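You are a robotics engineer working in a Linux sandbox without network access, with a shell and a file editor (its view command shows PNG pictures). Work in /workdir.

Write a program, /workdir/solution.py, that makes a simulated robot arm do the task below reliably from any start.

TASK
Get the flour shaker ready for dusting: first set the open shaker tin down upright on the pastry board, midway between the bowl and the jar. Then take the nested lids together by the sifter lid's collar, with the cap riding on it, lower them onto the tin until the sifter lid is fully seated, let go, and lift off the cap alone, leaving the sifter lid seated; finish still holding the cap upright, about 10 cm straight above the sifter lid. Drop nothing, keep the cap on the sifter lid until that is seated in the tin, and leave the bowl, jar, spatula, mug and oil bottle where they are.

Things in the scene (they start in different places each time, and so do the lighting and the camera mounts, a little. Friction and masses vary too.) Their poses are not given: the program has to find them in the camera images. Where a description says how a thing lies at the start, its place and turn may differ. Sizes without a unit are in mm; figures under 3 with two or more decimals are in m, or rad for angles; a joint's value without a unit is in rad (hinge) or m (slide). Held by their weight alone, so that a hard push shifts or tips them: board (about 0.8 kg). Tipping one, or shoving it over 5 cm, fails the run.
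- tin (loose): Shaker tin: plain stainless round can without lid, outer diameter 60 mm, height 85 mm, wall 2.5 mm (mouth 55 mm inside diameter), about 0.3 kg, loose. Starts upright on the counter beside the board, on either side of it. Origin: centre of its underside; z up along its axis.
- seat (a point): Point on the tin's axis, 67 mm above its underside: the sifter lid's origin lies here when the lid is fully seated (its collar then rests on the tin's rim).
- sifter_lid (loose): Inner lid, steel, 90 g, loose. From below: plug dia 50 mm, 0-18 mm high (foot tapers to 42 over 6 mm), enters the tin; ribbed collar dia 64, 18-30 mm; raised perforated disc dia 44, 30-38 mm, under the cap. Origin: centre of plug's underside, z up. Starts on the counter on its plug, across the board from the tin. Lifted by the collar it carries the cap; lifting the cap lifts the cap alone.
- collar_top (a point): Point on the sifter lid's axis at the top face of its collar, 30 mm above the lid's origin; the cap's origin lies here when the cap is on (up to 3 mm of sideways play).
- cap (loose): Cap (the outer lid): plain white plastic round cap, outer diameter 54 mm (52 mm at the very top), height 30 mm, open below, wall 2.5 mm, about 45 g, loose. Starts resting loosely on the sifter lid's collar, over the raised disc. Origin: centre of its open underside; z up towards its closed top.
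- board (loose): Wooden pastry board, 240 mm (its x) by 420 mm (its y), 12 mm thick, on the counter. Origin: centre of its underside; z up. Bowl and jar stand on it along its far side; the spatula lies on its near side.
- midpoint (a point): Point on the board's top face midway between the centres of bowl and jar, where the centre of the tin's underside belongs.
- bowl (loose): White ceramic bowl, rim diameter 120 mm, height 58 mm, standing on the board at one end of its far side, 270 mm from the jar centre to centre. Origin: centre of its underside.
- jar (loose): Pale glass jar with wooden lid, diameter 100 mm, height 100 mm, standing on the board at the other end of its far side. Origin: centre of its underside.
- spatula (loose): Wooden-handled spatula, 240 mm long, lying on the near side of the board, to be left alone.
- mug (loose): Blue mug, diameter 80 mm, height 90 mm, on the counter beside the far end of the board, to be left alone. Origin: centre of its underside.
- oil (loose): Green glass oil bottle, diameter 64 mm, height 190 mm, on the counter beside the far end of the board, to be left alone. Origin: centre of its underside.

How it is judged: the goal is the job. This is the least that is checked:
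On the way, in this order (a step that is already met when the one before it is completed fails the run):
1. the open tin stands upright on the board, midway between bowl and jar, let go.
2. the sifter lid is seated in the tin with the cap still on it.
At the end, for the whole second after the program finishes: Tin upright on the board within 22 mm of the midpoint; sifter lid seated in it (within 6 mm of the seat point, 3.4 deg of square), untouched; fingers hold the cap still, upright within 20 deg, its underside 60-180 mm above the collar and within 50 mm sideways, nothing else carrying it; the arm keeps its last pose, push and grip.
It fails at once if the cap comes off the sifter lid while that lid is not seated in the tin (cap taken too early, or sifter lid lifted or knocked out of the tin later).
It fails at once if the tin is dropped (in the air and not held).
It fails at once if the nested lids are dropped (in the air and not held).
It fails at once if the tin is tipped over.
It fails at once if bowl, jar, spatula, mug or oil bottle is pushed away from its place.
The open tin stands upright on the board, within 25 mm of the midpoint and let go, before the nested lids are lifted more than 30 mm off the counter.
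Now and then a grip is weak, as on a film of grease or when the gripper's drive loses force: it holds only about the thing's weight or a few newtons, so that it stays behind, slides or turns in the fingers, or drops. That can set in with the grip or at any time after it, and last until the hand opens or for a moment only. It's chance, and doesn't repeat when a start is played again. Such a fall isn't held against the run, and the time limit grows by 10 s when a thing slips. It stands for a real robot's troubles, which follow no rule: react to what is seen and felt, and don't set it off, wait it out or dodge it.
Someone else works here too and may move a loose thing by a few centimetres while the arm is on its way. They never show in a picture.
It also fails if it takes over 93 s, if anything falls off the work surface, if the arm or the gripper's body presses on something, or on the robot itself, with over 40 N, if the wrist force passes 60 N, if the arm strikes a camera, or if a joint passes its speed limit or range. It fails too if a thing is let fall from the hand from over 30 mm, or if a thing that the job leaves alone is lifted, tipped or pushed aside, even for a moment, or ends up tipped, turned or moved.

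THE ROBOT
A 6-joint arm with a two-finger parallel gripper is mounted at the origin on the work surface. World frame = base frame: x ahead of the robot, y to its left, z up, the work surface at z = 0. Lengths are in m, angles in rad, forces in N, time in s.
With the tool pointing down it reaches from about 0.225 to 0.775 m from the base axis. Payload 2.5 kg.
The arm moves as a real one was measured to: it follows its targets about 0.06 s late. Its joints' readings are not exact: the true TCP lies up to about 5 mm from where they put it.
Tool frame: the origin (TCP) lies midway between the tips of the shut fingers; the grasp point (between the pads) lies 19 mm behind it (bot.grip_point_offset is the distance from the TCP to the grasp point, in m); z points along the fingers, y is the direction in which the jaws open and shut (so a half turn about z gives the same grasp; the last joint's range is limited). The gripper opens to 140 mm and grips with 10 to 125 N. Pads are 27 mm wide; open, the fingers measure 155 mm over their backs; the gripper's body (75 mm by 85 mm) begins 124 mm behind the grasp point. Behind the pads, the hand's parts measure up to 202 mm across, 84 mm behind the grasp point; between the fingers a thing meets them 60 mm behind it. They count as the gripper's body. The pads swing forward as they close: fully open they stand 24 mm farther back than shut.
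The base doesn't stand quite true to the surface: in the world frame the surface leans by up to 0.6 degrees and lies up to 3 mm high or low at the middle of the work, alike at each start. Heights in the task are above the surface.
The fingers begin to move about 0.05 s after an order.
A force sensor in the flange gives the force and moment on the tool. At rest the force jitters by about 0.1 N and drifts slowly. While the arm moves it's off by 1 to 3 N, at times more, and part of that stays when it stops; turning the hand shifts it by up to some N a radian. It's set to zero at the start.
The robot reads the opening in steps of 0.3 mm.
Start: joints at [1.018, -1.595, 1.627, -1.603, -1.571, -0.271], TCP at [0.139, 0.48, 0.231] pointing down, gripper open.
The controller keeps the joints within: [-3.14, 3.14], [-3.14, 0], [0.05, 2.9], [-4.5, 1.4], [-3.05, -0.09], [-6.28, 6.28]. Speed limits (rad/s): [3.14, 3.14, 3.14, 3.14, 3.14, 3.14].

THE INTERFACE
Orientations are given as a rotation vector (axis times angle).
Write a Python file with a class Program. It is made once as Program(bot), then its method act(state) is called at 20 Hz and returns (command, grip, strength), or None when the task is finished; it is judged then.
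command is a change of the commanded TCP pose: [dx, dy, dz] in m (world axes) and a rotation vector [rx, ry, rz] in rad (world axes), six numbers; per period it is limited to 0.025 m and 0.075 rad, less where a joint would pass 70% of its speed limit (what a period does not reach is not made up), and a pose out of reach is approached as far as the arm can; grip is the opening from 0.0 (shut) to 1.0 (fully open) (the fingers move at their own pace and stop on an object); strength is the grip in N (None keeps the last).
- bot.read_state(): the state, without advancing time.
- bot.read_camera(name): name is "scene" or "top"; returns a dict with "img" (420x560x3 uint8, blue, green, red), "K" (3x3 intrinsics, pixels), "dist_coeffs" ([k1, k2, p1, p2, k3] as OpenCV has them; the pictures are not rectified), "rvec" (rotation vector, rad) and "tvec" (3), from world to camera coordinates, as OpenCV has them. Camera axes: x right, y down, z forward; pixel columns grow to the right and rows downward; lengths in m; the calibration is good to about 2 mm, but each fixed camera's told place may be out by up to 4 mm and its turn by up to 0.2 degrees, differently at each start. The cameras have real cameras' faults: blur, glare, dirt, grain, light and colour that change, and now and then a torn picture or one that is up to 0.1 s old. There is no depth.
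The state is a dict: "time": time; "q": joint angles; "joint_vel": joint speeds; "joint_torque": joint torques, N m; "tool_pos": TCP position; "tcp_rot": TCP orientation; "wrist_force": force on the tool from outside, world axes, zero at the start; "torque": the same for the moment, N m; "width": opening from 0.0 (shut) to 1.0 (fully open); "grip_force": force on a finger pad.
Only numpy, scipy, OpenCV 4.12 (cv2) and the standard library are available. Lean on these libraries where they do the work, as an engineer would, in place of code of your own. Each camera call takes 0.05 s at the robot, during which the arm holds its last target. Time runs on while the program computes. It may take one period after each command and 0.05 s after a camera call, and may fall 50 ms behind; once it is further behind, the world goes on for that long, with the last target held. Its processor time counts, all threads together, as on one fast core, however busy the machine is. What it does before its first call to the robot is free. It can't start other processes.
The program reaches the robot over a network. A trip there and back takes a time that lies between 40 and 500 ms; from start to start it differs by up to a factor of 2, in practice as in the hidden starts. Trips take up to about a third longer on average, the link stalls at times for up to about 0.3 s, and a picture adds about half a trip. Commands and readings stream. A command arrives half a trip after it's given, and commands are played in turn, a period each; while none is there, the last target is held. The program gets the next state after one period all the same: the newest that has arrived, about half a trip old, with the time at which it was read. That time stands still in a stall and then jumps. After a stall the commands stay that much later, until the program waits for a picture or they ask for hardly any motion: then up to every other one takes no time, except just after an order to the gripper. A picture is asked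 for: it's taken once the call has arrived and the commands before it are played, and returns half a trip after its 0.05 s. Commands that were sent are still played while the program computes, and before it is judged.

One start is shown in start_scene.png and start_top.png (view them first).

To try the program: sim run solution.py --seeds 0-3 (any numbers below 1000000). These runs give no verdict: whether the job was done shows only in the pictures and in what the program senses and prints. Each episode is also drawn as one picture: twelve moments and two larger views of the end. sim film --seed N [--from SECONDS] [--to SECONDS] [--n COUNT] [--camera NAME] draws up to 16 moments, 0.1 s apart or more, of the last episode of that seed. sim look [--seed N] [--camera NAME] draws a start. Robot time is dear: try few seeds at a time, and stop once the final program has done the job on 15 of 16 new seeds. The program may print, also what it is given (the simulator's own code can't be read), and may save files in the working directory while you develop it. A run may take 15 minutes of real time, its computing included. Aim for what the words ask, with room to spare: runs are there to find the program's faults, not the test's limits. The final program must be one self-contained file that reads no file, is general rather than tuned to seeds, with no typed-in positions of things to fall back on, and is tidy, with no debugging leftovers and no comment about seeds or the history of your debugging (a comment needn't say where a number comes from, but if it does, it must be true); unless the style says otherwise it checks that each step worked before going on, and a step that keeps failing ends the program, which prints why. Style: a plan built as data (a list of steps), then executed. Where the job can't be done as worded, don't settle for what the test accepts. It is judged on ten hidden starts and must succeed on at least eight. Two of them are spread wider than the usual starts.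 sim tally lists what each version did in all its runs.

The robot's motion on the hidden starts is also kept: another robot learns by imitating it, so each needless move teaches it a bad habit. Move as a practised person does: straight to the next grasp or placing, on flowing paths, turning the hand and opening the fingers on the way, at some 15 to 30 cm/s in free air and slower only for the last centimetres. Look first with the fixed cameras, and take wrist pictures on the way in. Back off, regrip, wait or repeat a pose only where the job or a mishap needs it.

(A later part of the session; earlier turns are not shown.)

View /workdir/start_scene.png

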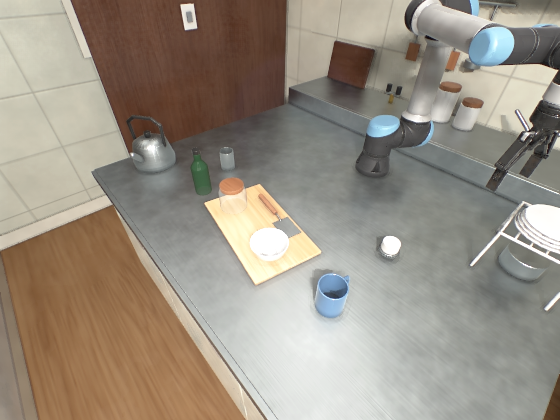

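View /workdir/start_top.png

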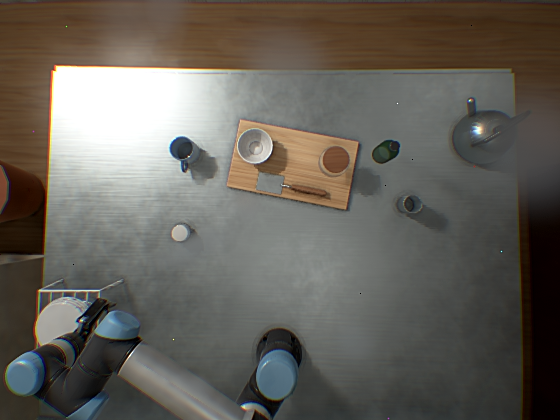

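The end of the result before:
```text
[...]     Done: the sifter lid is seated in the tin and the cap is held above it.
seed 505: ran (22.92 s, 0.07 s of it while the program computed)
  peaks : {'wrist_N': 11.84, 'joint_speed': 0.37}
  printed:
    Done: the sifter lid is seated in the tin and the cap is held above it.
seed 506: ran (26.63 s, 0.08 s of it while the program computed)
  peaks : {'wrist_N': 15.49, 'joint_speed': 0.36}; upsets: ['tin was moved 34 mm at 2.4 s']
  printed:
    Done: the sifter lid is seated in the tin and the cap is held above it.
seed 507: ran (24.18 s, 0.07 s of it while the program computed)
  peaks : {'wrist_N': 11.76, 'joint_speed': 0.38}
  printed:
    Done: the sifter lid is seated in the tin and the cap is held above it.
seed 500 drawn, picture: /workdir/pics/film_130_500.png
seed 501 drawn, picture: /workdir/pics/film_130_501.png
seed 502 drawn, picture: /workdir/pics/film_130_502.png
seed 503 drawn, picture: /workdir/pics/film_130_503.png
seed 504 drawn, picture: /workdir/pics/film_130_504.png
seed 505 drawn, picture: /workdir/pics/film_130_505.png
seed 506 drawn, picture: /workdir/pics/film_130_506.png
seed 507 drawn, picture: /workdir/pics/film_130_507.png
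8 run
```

```bash
cd /workdir; sim run solution.py --seeds 508-515 | sed 's/(forces smoothed.*limit)//' | grep -v drawn; sim film --seed 500 --from 0 --n 2; sim film --seed 500 --from 0 --n 2 --camera top; python3 -c "
import cv2,glob
for f in glob.glob('pics/part*500*'):print(f,cv2.imread(f).shape)"
```

View /workdir/pics/film_130_502.png

```text
seed 508: ran (24.03 s, 0.07 s of it while the program computed)
  peaks : {'wrist_N': 13.61, 'joint_speed': 0.35}; upsets: ['tin was moved 34 mm at 2.1 s']
  printed:
    Done: the sifter lid is seated in the tin and the cap is held above it.
seed 509: ran (24.51 s, 0.07 s of it while the program computed)
  peaks : {'wrist_N': 16.67, 'joint_speed': 0.37}
  printed:
    Done: the sifter lid is seated in the tin and the cap is held above it.
seed 510: ran (24.79 s, 0.07 s of it while the program computed)
  peaks : {'wrist_N': 13.94, 'joint_speed': 0.39}
  printed:
    Done: the sifter lid is seated in the tin and the cap is held above it.
seed 511: ran (23.15 s, 0.07 s of it while the program computed)
  peaks : {'wrist_N': 12.65, 'joint_speed': 0.35}
  printed:
    Done: the sifter lid is seated in the tin and the cap is held above it.
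seed 512: ran (24.4 s, 0.08 s of it while the program computed)
  peaks : {'wrist_N': 13.75, 'joint_speed': 0.34}
  printed:
    Done: the sifter lid is seated in the tin and the cap is held above it.
seed 513: ran (26.99 s, 0.08 s of it while the program computed)
  peaks : {'wrist_N': 13.8, 'joint_speed': 0.26}; upsets: ['tin was moved 31 mm at 2.8 s']
  printed:
    Done: the sifter lid is seated in the tin and the cap is held above it.
seed 514: ran (30.91 s, 0.07 s of it while the program computed)
  peaks : {'wrist_N': 14.88, 'joint_speed': 0.34}
  printed:
    7.2 s, carry tin: the tin slipped out of the fingers
    25.2 s, present cap: the cap slipped out of the fingers
    Done: the sifter lid is seated in the tin and the cap is held above it.
seed 515: ran (31.67 s, 0.07 s of it while the program computed)
  peaks : {'wrist_N': 12.74, 'joint_speed': 0.41}
  printed:
    16.4 s, carry lids: the grip went weak
    Done: the sifter lid is seated in the tin and the cap is held above it.
8 run
picture: /workdir/pics/part_1_500.png
picture: /workdir/pics/part_2_500.png
pics/part_1_500.png (450, 1200, 3)
pics/part_2_500.png (450, 1200, 3)
```

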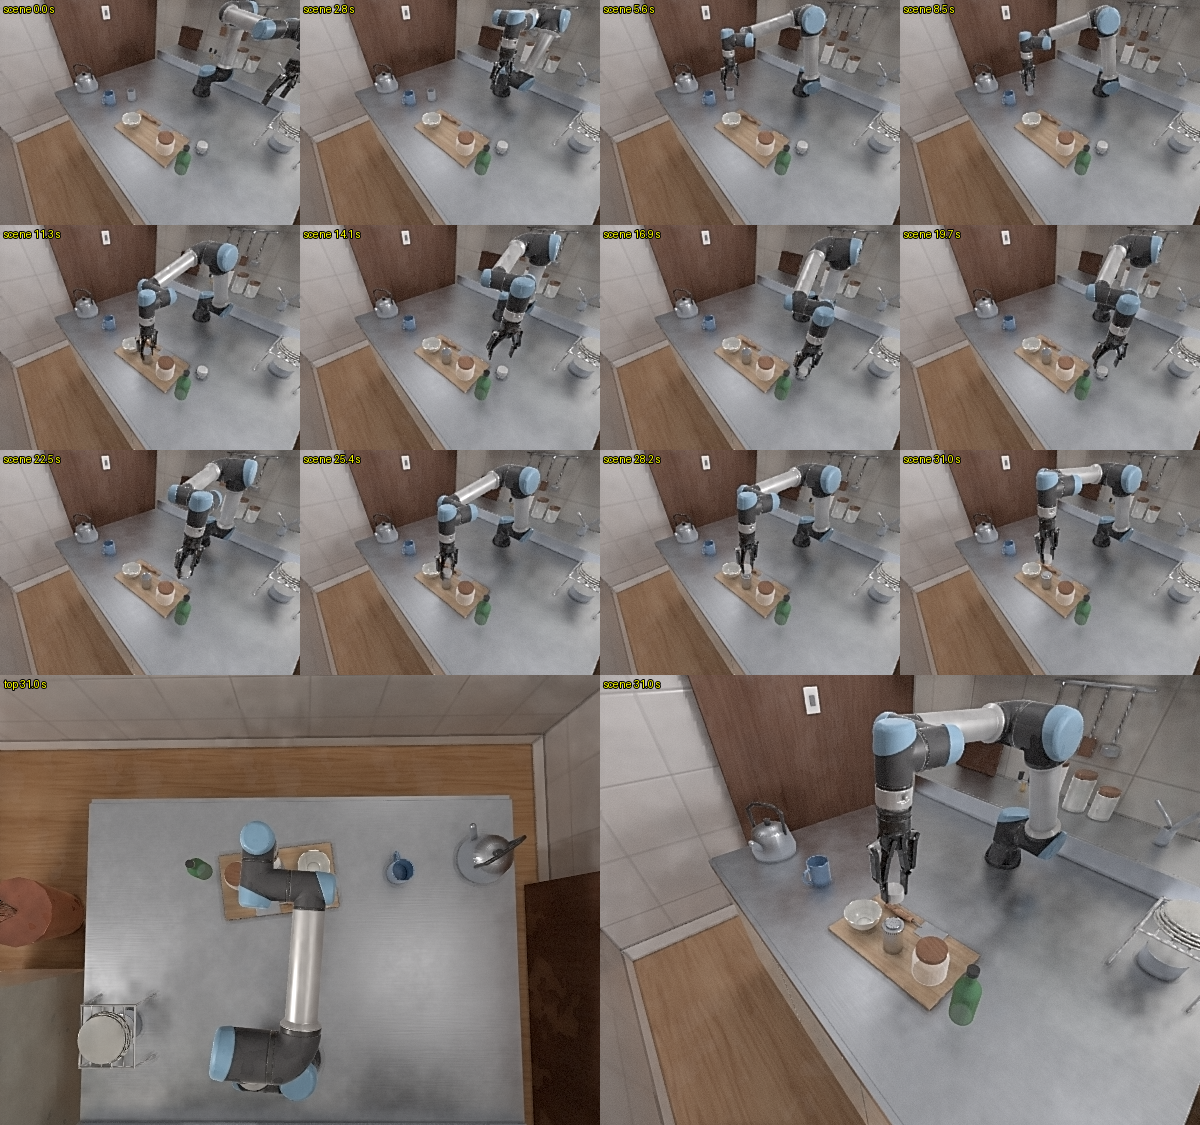

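```bash
cd /workdir; for s in $(seq 500 515); do p=$(sim film --seed $s --from 0 --n 2 | awk '{print $2}'); cp $p logs/se_$s.png; done; python3 - <<'E'
import cv2,numpy as np
A=[];B=[]
for s in range(500,516):
    im=cv2.imread(f'logs/se_{s}.png');a,b=im[:,:600],im[:,600:]
    d=cv2.absdiff(cv2.GaussianBlur(a,(0,0),.7),cv2.GaussianBlur(b,(0,0),.7)).max(2).astype(np.float32)
    o=(a*.5).astype(np.uint8);o[...,2]=np.clip(o[...,2]+np.clip(d-8,0,99)*8,0,255)
    o=cv2.resize(o[150:380,130:470],None,fx=1.5,fy=1.5);cv2.putText(o,str(s),(4,20),0,.7,(0,255,255),2);A.append(o)
    e=cv2.resize(b[175:325,195:365],None,fx=3,fy=3,interpolation=cv2.INTER_CUBIC);cv2.putText(e,str(s),(4,20),0,.7,(0,255,255),2);B.append(e)
for n,L in(('z1',A),('z2',B)):cv2.imwrite(n+'.png',np.vstack([np.hstack(L[i:i+4]) for i in range(0,16,4)]))
E
sim tally | tail -15; md5sum solution.py; grep -niE 'seed|debug|open\(|pickle' solution.py
```

View /workdir/z1.png

View /workdir/z2.png

```text
versions 1-1: 2 runs
version 2, grab.py: 80 runs, on seeds 0-15,100-123,300-339; peak wrist force 0 N, highest fall 0 mm, largest shift of a thing to be left alone 0 mm
version 3, e1.py: 1 runs, on seeds 6; peak wrist force 60 N, highest fall 0 mm, largest shift of a thing to be left alone 0 mm
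version 4, e1.py: 1 runs, on seeds 6; peak wrist force 51 N, highest fall 0 mm, largest shift of a thing to be left alone 0 mm
version 5, e2.py: 3 runs, on seeds 8-10; peak wrist force 48 N, highest fall 0 mm, largest shift of a thing to be left alone 0 mm
version 6, dev.py: 8 runs, on seeds 0-5,11-12; peak wrist force 16 N, highest fall 0 mm, largest shift of a thing to be left alone 0 mm
version 7, dev.py: 8 runs, on seeds 2,110-113,116-117,120; peak wrist force 45 N, highest fall 4 mm, largest shift of a thing to be left alone 406 mm
version 8, dev.py: 6 runs, on seeds 1,100,110-111,115-116; peak wrist force 18 N, highest fall 1 mm, largest shift of a thing to be left alone 0 mm
version 9, devi.py: 1 runs, on seeds 7; peak wrist force 16 N, highest fall 0 mm, largest shift of a thing to be left alone 0 mm
version 10, devi.py: 1 runs, on seeds 8; peak wrist force 21 N, highest fall 72 mm, largest shift of a thing to be left alone 0 mm
version 11, devi.py: 1 runs, on seeds 116; peak wrist force 13 N, highest fall 3 mm, largest shift of a thing to be left alone 0 mm
version 12, dev.py: 10 runs, on seeds 200-209; peak wrist force 18 N, highest fall 3 mm, largest shift of a thing to be left alone 0 mm
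version 13, solution.py as it stands: 16 runs, on seeds 500-515; peak wrist force 17 N, highest fall 18 mm, largest shift of a thing to be left alone 0 mm
c88814b825a345db7137a85acda1dad8  solution.py
```

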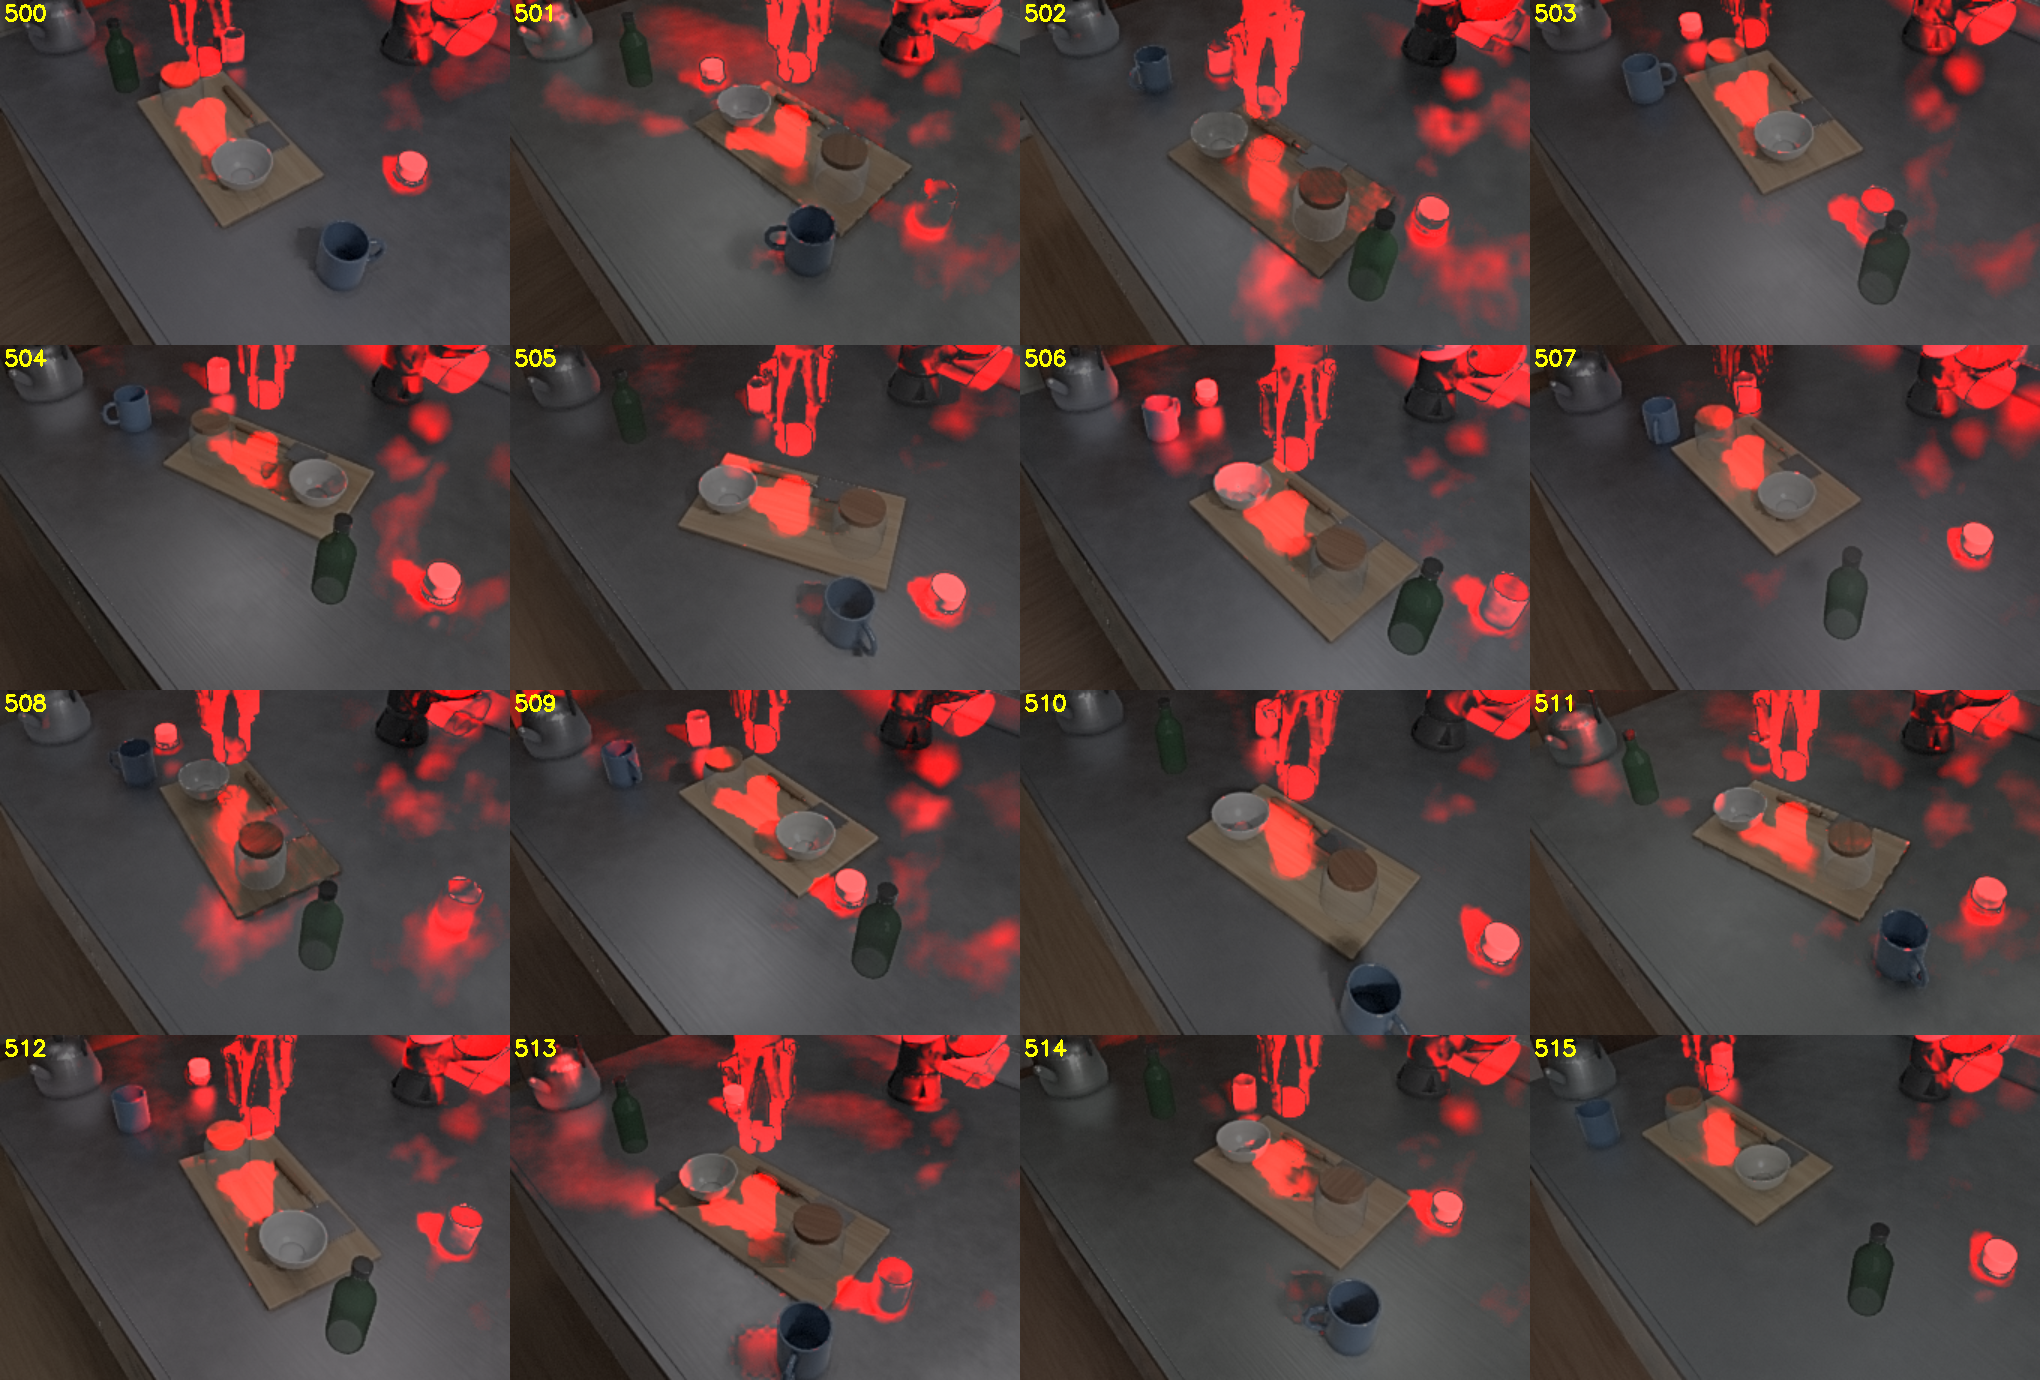

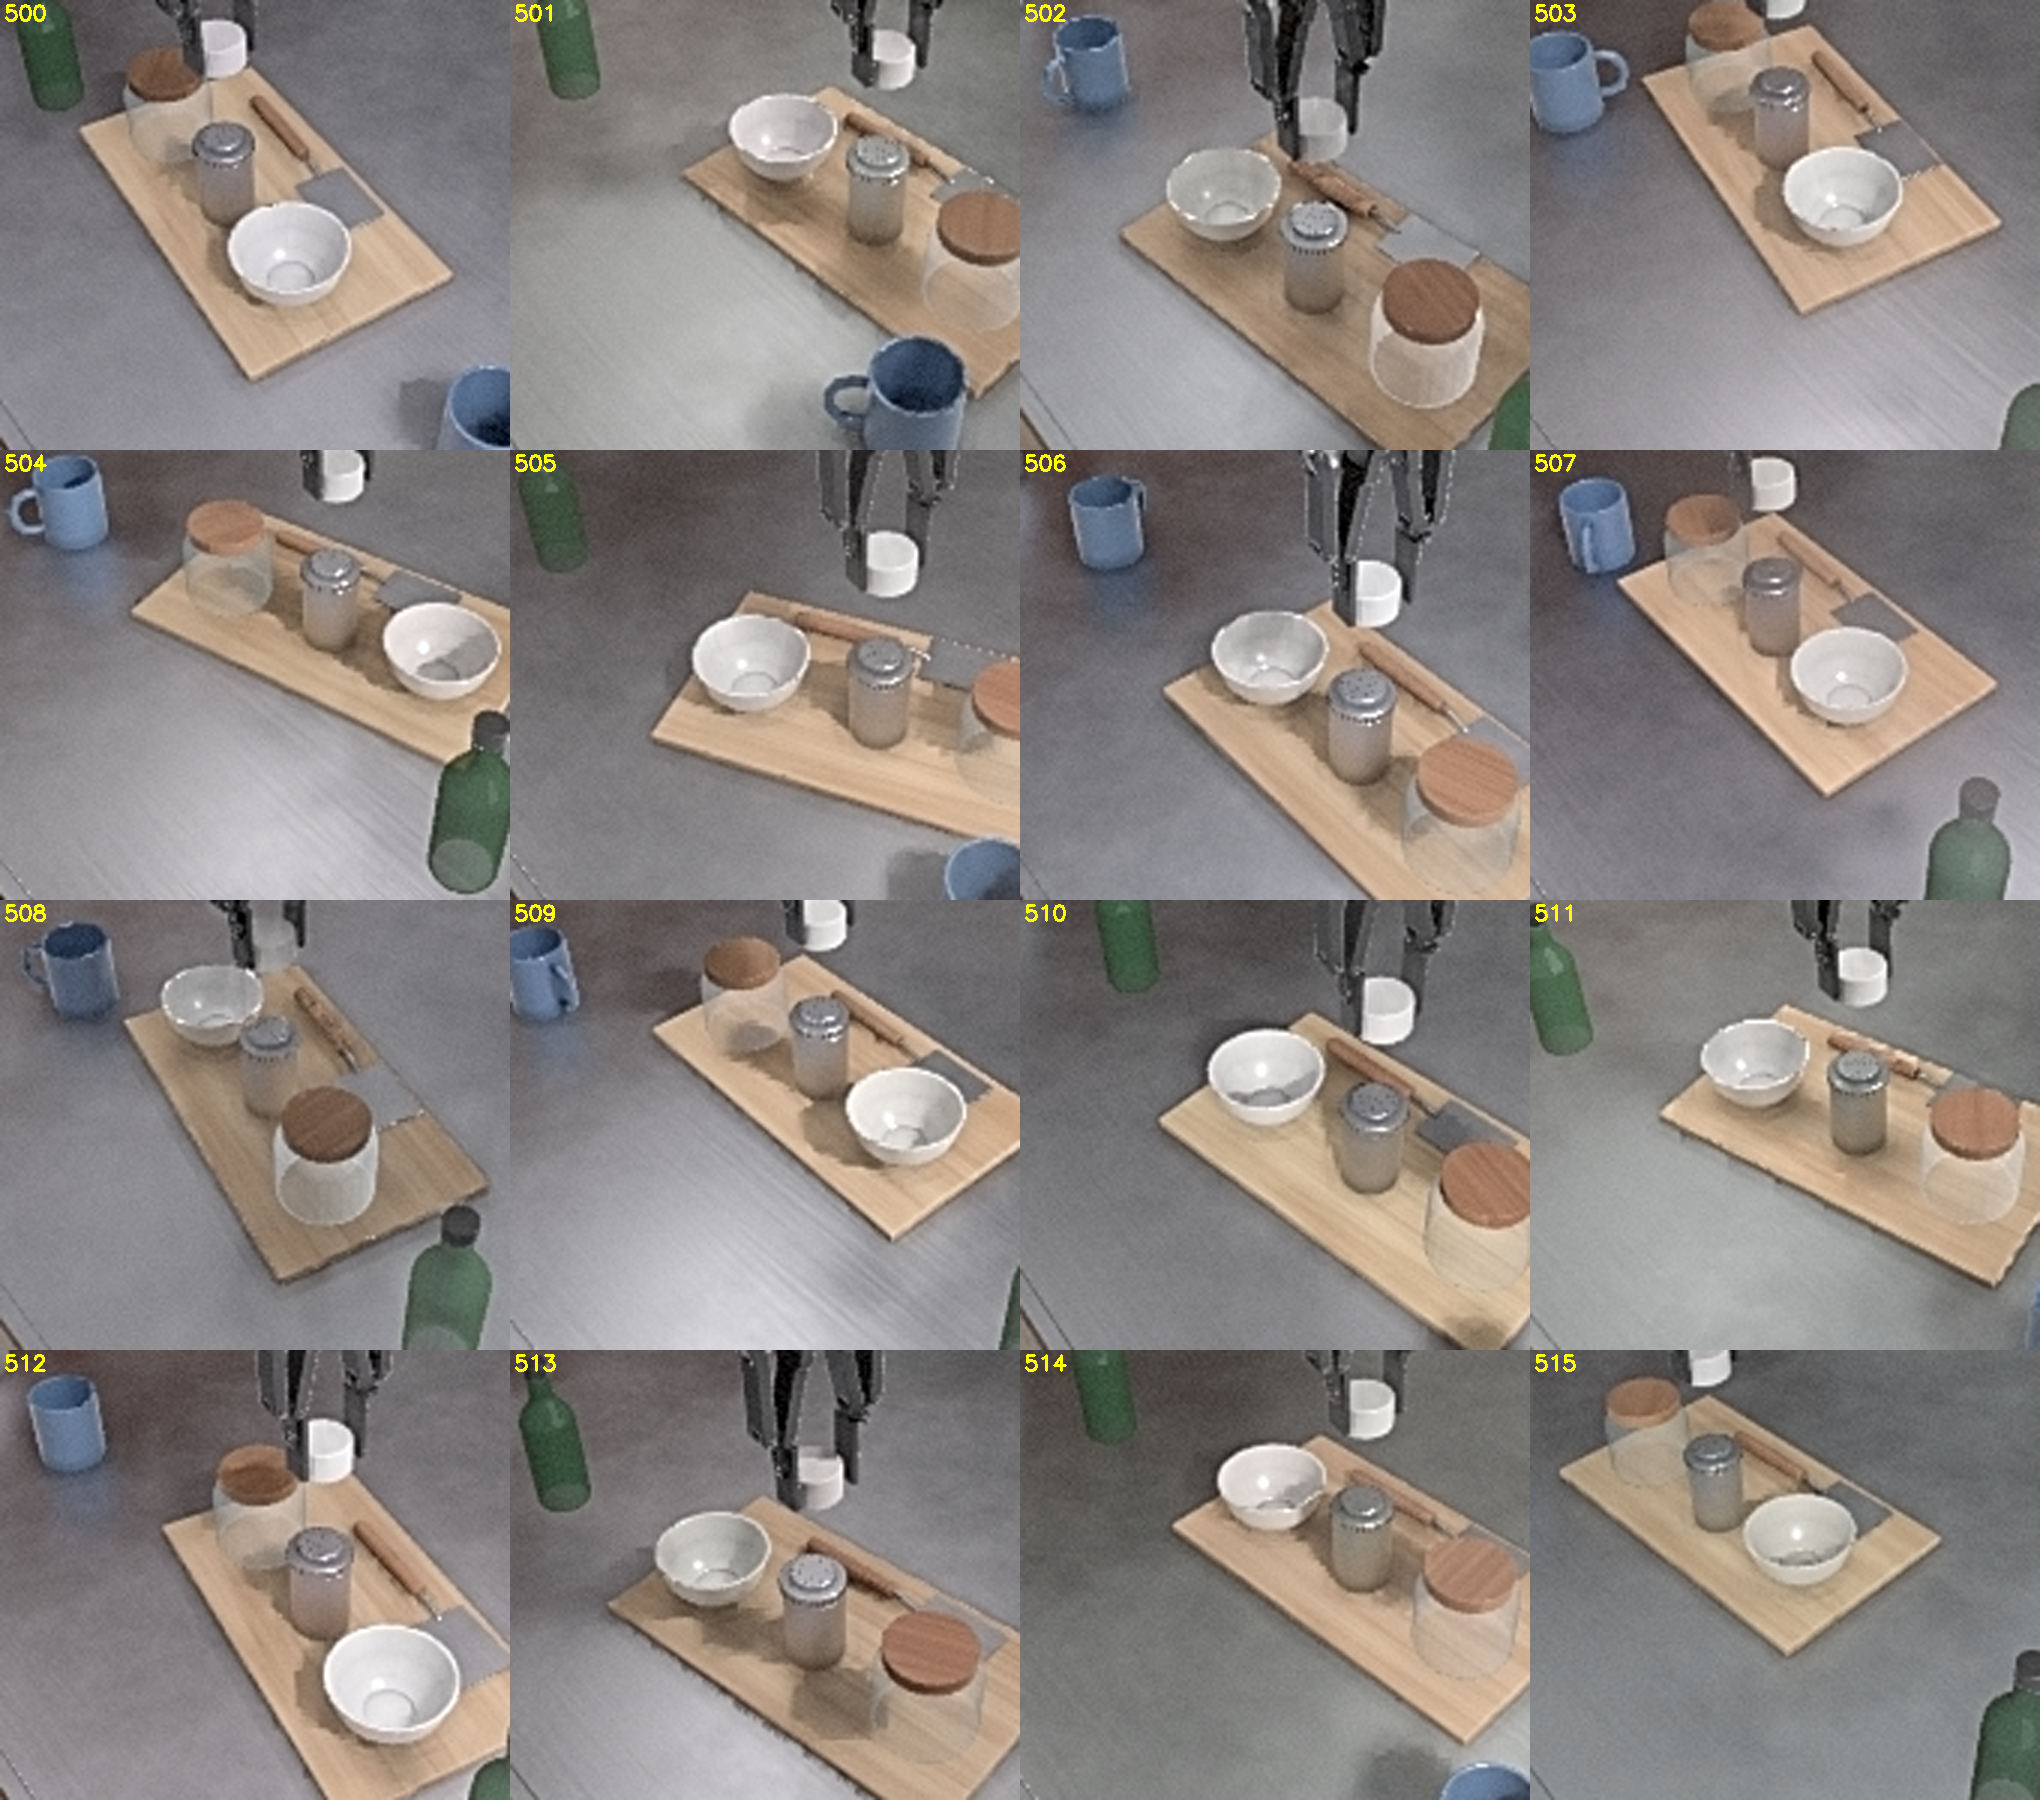

